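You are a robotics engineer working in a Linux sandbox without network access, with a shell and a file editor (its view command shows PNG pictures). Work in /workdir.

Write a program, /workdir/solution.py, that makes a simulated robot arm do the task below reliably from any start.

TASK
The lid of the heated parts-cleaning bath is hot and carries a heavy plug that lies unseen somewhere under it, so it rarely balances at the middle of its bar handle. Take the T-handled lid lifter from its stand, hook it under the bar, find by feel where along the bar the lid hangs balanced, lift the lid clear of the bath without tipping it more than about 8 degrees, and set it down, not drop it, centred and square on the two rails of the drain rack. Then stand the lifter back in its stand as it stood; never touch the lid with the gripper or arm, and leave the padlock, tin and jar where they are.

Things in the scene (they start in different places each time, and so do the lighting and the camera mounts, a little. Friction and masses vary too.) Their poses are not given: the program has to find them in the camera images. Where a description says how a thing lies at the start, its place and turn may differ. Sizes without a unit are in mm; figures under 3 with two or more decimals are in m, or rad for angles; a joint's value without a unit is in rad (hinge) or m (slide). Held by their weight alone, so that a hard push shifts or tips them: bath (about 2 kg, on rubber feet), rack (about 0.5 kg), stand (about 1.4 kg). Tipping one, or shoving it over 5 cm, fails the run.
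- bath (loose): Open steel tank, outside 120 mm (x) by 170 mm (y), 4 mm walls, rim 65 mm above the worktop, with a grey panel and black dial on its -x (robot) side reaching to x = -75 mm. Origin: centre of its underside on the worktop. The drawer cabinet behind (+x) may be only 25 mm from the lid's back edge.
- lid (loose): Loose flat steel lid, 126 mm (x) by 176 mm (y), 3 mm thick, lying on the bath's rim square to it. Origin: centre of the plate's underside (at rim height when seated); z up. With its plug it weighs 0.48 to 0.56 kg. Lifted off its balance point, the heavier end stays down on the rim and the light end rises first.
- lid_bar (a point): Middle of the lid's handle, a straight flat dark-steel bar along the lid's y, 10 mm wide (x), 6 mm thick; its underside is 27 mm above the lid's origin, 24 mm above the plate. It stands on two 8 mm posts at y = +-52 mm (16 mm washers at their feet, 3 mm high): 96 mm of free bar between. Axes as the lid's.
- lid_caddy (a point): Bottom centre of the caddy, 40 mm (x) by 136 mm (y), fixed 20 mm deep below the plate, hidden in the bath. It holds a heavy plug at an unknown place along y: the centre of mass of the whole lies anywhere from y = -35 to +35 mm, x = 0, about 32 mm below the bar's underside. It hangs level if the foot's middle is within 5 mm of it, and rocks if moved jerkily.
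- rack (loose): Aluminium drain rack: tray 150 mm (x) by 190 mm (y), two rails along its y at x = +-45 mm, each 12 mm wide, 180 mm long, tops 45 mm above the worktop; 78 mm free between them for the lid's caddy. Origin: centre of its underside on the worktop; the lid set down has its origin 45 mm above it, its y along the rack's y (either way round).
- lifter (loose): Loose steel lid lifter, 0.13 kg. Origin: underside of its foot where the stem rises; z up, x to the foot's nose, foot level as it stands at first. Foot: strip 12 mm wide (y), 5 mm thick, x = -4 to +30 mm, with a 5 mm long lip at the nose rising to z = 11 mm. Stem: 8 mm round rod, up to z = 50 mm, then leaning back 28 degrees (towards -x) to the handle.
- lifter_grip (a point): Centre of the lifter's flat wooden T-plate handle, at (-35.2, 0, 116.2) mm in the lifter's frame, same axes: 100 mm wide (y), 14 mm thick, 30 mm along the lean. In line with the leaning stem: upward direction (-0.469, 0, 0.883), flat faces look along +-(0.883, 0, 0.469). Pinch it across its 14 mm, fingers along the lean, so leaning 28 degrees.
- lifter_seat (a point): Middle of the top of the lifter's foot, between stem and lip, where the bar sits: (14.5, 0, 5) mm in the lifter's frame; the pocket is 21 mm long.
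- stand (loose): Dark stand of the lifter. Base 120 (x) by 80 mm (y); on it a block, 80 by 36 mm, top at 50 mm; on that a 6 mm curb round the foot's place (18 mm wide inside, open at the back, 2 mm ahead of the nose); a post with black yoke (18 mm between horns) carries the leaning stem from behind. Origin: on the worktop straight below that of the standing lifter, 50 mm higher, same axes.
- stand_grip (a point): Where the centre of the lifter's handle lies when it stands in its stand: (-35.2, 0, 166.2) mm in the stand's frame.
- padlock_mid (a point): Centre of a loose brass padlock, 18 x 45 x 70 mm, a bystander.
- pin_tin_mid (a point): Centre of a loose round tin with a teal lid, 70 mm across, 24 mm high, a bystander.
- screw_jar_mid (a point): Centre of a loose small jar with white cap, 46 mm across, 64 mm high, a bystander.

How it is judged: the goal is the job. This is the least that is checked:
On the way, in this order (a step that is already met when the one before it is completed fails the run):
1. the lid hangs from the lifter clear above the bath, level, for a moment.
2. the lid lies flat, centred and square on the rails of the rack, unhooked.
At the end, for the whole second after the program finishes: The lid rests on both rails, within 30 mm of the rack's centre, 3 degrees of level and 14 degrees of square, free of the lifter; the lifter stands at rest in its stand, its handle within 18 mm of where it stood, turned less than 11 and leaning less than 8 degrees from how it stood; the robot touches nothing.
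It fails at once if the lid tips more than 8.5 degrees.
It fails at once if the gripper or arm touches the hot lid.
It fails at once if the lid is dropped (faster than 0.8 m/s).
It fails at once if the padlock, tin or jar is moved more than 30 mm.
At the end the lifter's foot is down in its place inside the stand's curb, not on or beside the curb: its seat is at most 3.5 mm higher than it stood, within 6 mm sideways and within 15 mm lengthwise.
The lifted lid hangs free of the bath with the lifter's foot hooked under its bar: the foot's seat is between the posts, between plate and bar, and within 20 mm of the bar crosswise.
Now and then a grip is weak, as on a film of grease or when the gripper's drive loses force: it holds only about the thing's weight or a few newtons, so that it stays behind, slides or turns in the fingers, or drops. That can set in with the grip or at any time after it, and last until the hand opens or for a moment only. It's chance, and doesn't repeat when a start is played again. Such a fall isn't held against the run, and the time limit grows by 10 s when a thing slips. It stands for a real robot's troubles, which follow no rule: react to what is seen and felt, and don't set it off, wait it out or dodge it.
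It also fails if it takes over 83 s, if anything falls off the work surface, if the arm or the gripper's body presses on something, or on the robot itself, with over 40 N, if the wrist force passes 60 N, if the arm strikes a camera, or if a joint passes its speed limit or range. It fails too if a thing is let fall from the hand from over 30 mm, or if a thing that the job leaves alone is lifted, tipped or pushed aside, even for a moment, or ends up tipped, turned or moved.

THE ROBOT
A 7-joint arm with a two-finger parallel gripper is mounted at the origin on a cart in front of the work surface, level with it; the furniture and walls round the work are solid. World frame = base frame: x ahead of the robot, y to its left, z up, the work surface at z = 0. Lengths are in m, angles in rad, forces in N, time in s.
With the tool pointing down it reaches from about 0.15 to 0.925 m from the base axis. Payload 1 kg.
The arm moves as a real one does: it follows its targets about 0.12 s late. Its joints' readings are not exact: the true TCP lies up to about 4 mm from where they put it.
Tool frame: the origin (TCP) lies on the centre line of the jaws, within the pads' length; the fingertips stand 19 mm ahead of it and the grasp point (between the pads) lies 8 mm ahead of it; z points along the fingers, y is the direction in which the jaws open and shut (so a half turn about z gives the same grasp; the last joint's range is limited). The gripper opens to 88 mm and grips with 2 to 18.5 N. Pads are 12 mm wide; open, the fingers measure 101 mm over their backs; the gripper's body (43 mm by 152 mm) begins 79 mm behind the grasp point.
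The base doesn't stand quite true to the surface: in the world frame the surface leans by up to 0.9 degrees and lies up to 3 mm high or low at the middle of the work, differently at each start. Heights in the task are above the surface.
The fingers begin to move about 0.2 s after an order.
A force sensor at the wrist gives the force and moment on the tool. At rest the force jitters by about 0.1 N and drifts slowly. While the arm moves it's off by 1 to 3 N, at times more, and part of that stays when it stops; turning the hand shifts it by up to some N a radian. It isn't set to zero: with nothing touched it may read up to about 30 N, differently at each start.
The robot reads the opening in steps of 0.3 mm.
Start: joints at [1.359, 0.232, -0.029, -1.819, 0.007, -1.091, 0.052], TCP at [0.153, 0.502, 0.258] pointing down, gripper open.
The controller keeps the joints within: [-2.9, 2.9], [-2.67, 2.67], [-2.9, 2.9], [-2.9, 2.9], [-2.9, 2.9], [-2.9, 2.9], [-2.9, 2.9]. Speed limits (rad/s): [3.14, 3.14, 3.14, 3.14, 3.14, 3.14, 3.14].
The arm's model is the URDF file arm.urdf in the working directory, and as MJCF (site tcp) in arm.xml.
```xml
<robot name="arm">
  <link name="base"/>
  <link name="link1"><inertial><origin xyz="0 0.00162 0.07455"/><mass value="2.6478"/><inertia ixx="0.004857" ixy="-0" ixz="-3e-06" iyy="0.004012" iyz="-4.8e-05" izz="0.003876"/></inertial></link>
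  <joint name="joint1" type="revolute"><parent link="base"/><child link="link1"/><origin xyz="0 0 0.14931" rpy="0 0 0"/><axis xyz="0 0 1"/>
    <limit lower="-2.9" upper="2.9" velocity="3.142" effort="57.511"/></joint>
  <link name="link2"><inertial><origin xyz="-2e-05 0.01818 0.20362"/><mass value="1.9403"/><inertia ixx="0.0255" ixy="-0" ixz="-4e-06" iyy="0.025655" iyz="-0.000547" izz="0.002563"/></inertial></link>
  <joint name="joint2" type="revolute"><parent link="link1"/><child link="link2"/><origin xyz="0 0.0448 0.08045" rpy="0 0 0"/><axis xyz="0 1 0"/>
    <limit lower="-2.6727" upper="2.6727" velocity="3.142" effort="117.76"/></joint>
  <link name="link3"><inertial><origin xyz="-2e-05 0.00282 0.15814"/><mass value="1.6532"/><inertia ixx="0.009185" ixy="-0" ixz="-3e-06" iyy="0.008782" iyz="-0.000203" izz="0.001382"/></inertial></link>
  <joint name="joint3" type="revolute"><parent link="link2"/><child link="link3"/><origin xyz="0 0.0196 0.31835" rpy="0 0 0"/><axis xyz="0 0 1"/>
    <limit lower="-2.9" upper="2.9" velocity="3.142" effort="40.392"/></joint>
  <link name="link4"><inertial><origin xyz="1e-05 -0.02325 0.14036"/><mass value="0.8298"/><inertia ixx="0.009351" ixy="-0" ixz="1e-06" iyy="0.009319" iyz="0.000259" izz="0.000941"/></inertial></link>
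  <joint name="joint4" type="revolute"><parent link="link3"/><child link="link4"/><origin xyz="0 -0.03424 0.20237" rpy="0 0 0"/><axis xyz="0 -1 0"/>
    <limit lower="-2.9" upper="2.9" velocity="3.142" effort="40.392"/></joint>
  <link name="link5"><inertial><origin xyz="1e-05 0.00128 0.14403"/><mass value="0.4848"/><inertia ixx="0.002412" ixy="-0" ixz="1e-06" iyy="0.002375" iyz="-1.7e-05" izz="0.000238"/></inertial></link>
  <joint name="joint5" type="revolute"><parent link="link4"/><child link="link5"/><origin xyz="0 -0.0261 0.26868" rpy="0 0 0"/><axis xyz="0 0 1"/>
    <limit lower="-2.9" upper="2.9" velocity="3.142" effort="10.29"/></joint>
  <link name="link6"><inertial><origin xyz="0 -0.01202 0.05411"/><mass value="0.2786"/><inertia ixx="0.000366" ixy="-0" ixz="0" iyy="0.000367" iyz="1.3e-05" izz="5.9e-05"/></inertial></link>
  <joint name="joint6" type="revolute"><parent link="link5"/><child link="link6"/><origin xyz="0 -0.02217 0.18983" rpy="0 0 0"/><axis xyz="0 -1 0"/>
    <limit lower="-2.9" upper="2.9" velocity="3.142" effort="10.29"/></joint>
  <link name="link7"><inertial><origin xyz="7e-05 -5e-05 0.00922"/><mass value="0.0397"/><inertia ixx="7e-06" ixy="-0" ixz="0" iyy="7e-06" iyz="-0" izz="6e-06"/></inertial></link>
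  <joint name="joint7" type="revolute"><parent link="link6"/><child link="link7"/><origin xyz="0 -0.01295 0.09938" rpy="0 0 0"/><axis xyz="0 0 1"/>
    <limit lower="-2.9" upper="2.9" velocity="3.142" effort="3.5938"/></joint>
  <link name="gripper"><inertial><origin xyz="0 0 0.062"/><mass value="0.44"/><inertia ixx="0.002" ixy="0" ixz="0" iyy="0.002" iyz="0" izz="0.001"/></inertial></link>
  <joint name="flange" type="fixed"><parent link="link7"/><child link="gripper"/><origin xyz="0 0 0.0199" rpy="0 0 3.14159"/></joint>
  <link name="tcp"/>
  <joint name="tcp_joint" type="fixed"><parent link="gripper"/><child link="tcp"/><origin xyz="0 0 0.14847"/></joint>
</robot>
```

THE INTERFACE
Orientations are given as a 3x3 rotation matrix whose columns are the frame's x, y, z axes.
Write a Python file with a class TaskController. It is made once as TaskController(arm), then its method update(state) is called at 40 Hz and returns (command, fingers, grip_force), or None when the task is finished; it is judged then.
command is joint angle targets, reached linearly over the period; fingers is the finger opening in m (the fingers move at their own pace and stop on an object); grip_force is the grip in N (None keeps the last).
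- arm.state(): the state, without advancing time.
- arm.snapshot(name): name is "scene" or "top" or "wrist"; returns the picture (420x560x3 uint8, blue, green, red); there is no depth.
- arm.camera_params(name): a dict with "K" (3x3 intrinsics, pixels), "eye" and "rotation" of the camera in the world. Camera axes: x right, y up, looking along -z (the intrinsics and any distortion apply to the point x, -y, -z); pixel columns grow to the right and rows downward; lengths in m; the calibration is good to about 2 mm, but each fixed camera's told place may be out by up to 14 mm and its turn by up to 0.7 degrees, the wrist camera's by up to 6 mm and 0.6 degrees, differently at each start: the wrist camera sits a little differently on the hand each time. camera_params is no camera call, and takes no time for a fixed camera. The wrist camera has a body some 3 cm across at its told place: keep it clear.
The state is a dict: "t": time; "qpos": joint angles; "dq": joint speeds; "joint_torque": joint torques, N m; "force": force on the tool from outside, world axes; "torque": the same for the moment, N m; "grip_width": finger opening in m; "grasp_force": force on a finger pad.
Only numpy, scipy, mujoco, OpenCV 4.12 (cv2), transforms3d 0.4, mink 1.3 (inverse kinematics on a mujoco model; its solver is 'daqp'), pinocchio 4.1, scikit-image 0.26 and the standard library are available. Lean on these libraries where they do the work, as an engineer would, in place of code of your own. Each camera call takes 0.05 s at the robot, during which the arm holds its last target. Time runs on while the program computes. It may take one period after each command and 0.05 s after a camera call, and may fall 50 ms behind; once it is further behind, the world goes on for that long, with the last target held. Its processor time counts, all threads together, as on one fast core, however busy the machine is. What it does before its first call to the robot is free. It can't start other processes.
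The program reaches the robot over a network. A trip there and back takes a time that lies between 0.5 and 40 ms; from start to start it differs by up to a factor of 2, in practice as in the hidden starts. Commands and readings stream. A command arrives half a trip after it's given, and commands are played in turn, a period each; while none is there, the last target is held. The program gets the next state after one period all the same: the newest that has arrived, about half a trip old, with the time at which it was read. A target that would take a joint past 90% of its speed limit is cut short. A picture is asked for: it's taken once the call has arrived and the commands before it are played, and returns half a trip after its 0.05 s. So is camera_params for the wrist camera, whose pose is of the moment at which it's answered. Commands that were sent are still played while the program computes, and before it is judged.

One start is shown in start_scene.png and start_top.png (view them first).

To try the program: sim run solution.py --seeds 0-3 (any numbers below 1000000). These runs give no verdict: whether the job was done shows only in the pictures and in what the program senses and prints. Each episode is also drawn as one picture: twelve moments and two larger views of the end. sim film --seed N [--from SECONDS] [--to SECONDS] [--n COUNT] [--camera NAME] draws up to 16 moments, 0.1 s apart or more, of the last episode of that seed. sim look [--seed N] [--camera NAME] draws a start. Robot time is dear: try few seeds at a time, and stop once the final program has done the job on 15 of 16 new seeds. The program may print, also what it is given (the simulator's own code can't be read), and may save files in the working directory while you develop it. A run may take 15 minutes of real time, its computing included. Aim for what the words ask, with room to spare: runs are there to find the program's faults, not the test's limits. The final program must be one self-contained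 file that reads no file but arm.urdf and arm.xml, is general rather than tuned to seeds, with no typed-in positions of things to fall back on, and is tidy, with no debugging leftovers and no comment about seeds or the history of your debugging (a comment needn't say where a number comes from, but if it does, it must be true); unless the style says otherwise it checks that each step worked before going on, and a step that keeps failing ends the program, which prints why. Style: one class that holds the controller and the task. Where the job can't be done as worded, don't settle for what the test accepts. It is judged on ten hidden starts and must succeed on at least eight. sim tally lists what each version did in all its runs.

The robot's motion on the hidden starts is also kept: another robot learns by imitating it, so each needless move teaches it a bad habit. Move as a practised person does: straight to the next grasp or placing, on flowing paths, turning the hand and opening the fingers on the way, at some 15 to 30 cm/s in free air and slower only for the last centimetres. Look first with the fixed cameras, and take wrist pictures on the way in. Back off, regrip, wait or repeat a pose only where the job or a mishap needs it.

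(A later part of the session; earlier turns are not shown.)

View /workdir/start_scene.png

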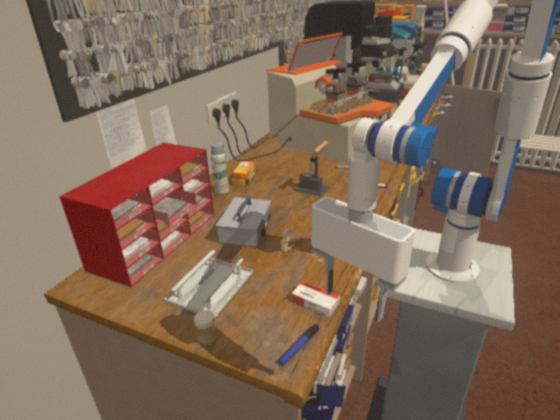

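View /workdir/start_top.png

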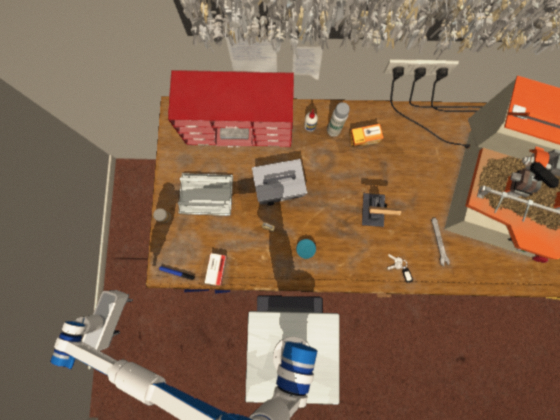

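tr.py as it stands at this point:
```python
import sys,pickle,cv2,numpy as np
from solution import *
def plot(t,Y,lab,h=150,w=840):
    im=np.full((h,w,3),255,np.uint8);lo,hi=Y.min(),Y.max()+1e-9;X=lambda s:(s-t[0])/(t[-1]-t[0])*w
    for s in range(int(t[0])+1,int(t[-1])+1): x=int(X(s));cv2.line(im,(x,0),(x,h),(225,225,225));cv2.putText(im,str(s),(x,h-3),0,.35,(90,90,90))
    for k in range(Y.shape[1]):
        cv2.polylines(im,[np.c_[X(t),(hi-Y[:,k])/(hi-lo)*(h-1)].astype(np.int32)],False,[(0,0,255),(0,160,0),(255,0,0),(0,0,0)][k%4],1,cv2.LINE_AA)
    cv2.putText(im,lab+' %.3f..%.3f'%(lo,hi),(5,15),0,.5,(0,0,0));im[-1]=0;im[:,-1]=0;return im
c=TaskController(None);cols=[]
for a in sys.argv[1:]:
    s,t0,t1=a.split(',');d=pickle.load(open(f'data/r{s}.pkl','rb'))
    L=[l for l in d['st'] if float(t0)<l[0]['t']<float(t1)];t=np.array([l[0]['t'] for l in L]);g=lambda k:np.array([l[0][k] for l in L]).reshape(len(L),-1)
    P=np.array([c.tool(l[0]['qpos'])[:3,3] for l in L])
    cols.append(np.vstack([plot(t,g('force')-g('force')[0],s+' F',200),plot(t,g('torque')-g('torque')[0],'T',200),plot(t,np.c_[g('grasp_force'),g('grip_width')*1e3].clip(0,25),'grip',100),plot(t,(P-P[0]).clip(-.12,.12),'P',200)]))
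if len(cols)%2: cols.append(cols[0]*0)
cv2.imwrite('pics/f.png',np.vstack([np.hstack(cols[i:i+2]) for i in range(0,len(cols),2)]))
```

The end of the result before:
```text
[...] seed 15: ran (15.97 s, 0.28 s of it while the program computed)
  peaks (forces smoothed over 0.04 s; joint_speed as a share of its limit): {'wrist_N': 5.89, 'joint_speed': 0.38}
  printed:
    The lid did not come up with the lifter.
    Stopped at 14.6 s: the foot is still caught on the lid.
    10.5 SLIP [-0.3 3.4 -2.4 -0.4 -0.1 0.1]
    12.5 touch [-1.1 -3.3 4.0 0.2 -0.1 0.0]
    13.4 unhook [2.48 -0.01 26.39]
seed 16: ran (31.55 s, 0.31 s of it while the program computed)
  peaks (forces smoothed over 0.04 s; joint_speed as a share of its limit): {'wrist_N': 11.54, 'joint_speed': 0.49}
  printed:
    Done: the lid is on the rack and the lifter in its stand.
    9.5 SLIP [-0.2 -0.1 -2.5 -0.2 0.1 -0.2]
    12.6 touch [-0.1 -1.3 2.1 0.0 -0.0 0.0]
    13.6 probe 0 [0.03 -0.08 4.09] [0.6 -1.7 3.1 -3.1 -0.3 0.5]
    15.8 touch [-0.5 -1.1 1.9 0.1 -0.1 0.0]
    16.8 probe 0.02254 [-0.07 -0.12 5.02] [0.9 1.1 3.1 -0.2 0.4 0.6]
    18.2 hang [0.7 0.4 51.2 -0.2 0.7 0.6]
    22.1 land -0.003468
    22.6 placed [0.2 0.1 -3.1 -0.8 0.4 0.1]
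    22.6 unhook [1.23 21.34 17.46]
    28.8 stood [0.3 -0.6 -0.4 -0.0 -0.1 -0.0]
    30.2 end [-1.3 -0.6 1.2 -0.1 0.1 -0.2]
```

```bash
cd /workdir; python show.py 15; python tr.py 15,8,15 12,5.5,11 13,5.5,11 16,6,11; python -c "
import pickle
for n in pickle.load(open('data/r15.pkl','rb'))['notes']: print(n)"
```

View /workdir/pics/f.png

View /workdir/pics/o.png

```text
0.0 calib [-5.5 -1.6 -3.8 -0.2 -0.0 -0.1] 0.9524
0.0 survey [601.3 257.3 65.0 0.0 -0.0 4.0] [500.5 -23.8 0.0 -0.0 -0.0 -4.2] [502.0 -230.0 0.0 0.0 0.0 -18.0]
3.7 stand [6.6 -17.6 -8.2 0.7 -1.4 2.7] 0.966
4.9 stand [-0.5 6.7 -6.1 0.7 0.4 0.4] 0.9524
6.2 hold [-0.5 1.0 3.3 0.1 -0.1 -0.8] 0.958
6.8 hold [-0.5 1.0 3.5 0.4 -0.1 -0.8] 0.958
9.4 hold [-0.6 0.9 2.8 -0.2 -0.1 -0.9] 0.8727
9.4 lid [-3.1 5.5 -2.6 -0.5 0.6 0.1] 0.986
10.5 hold [-0.8 4.5 0.9 -0.3 -0.1 -0.7] 0.9524
10.5 SLIP [-0.3 3.4 -2.4 -0.4 -0.1 0.1]
10.5 lid [0.6 -2.9 -0.9 0.4 -0.3 0.2] 0.9952
12.5 touch [-1.1 -3.3 4.0 0.2 -0.1 0.0]
13.4 hold [-0.8 4.7 0.8 -0.5 -0.1 -0.8] 1.033
13.4 lid [-0.1 1.8 2.0 3.3 -0.4 -0.2] 1
13.4 rise 0.004952
13.4 unhook [2.48 -0.01 26.39]
```

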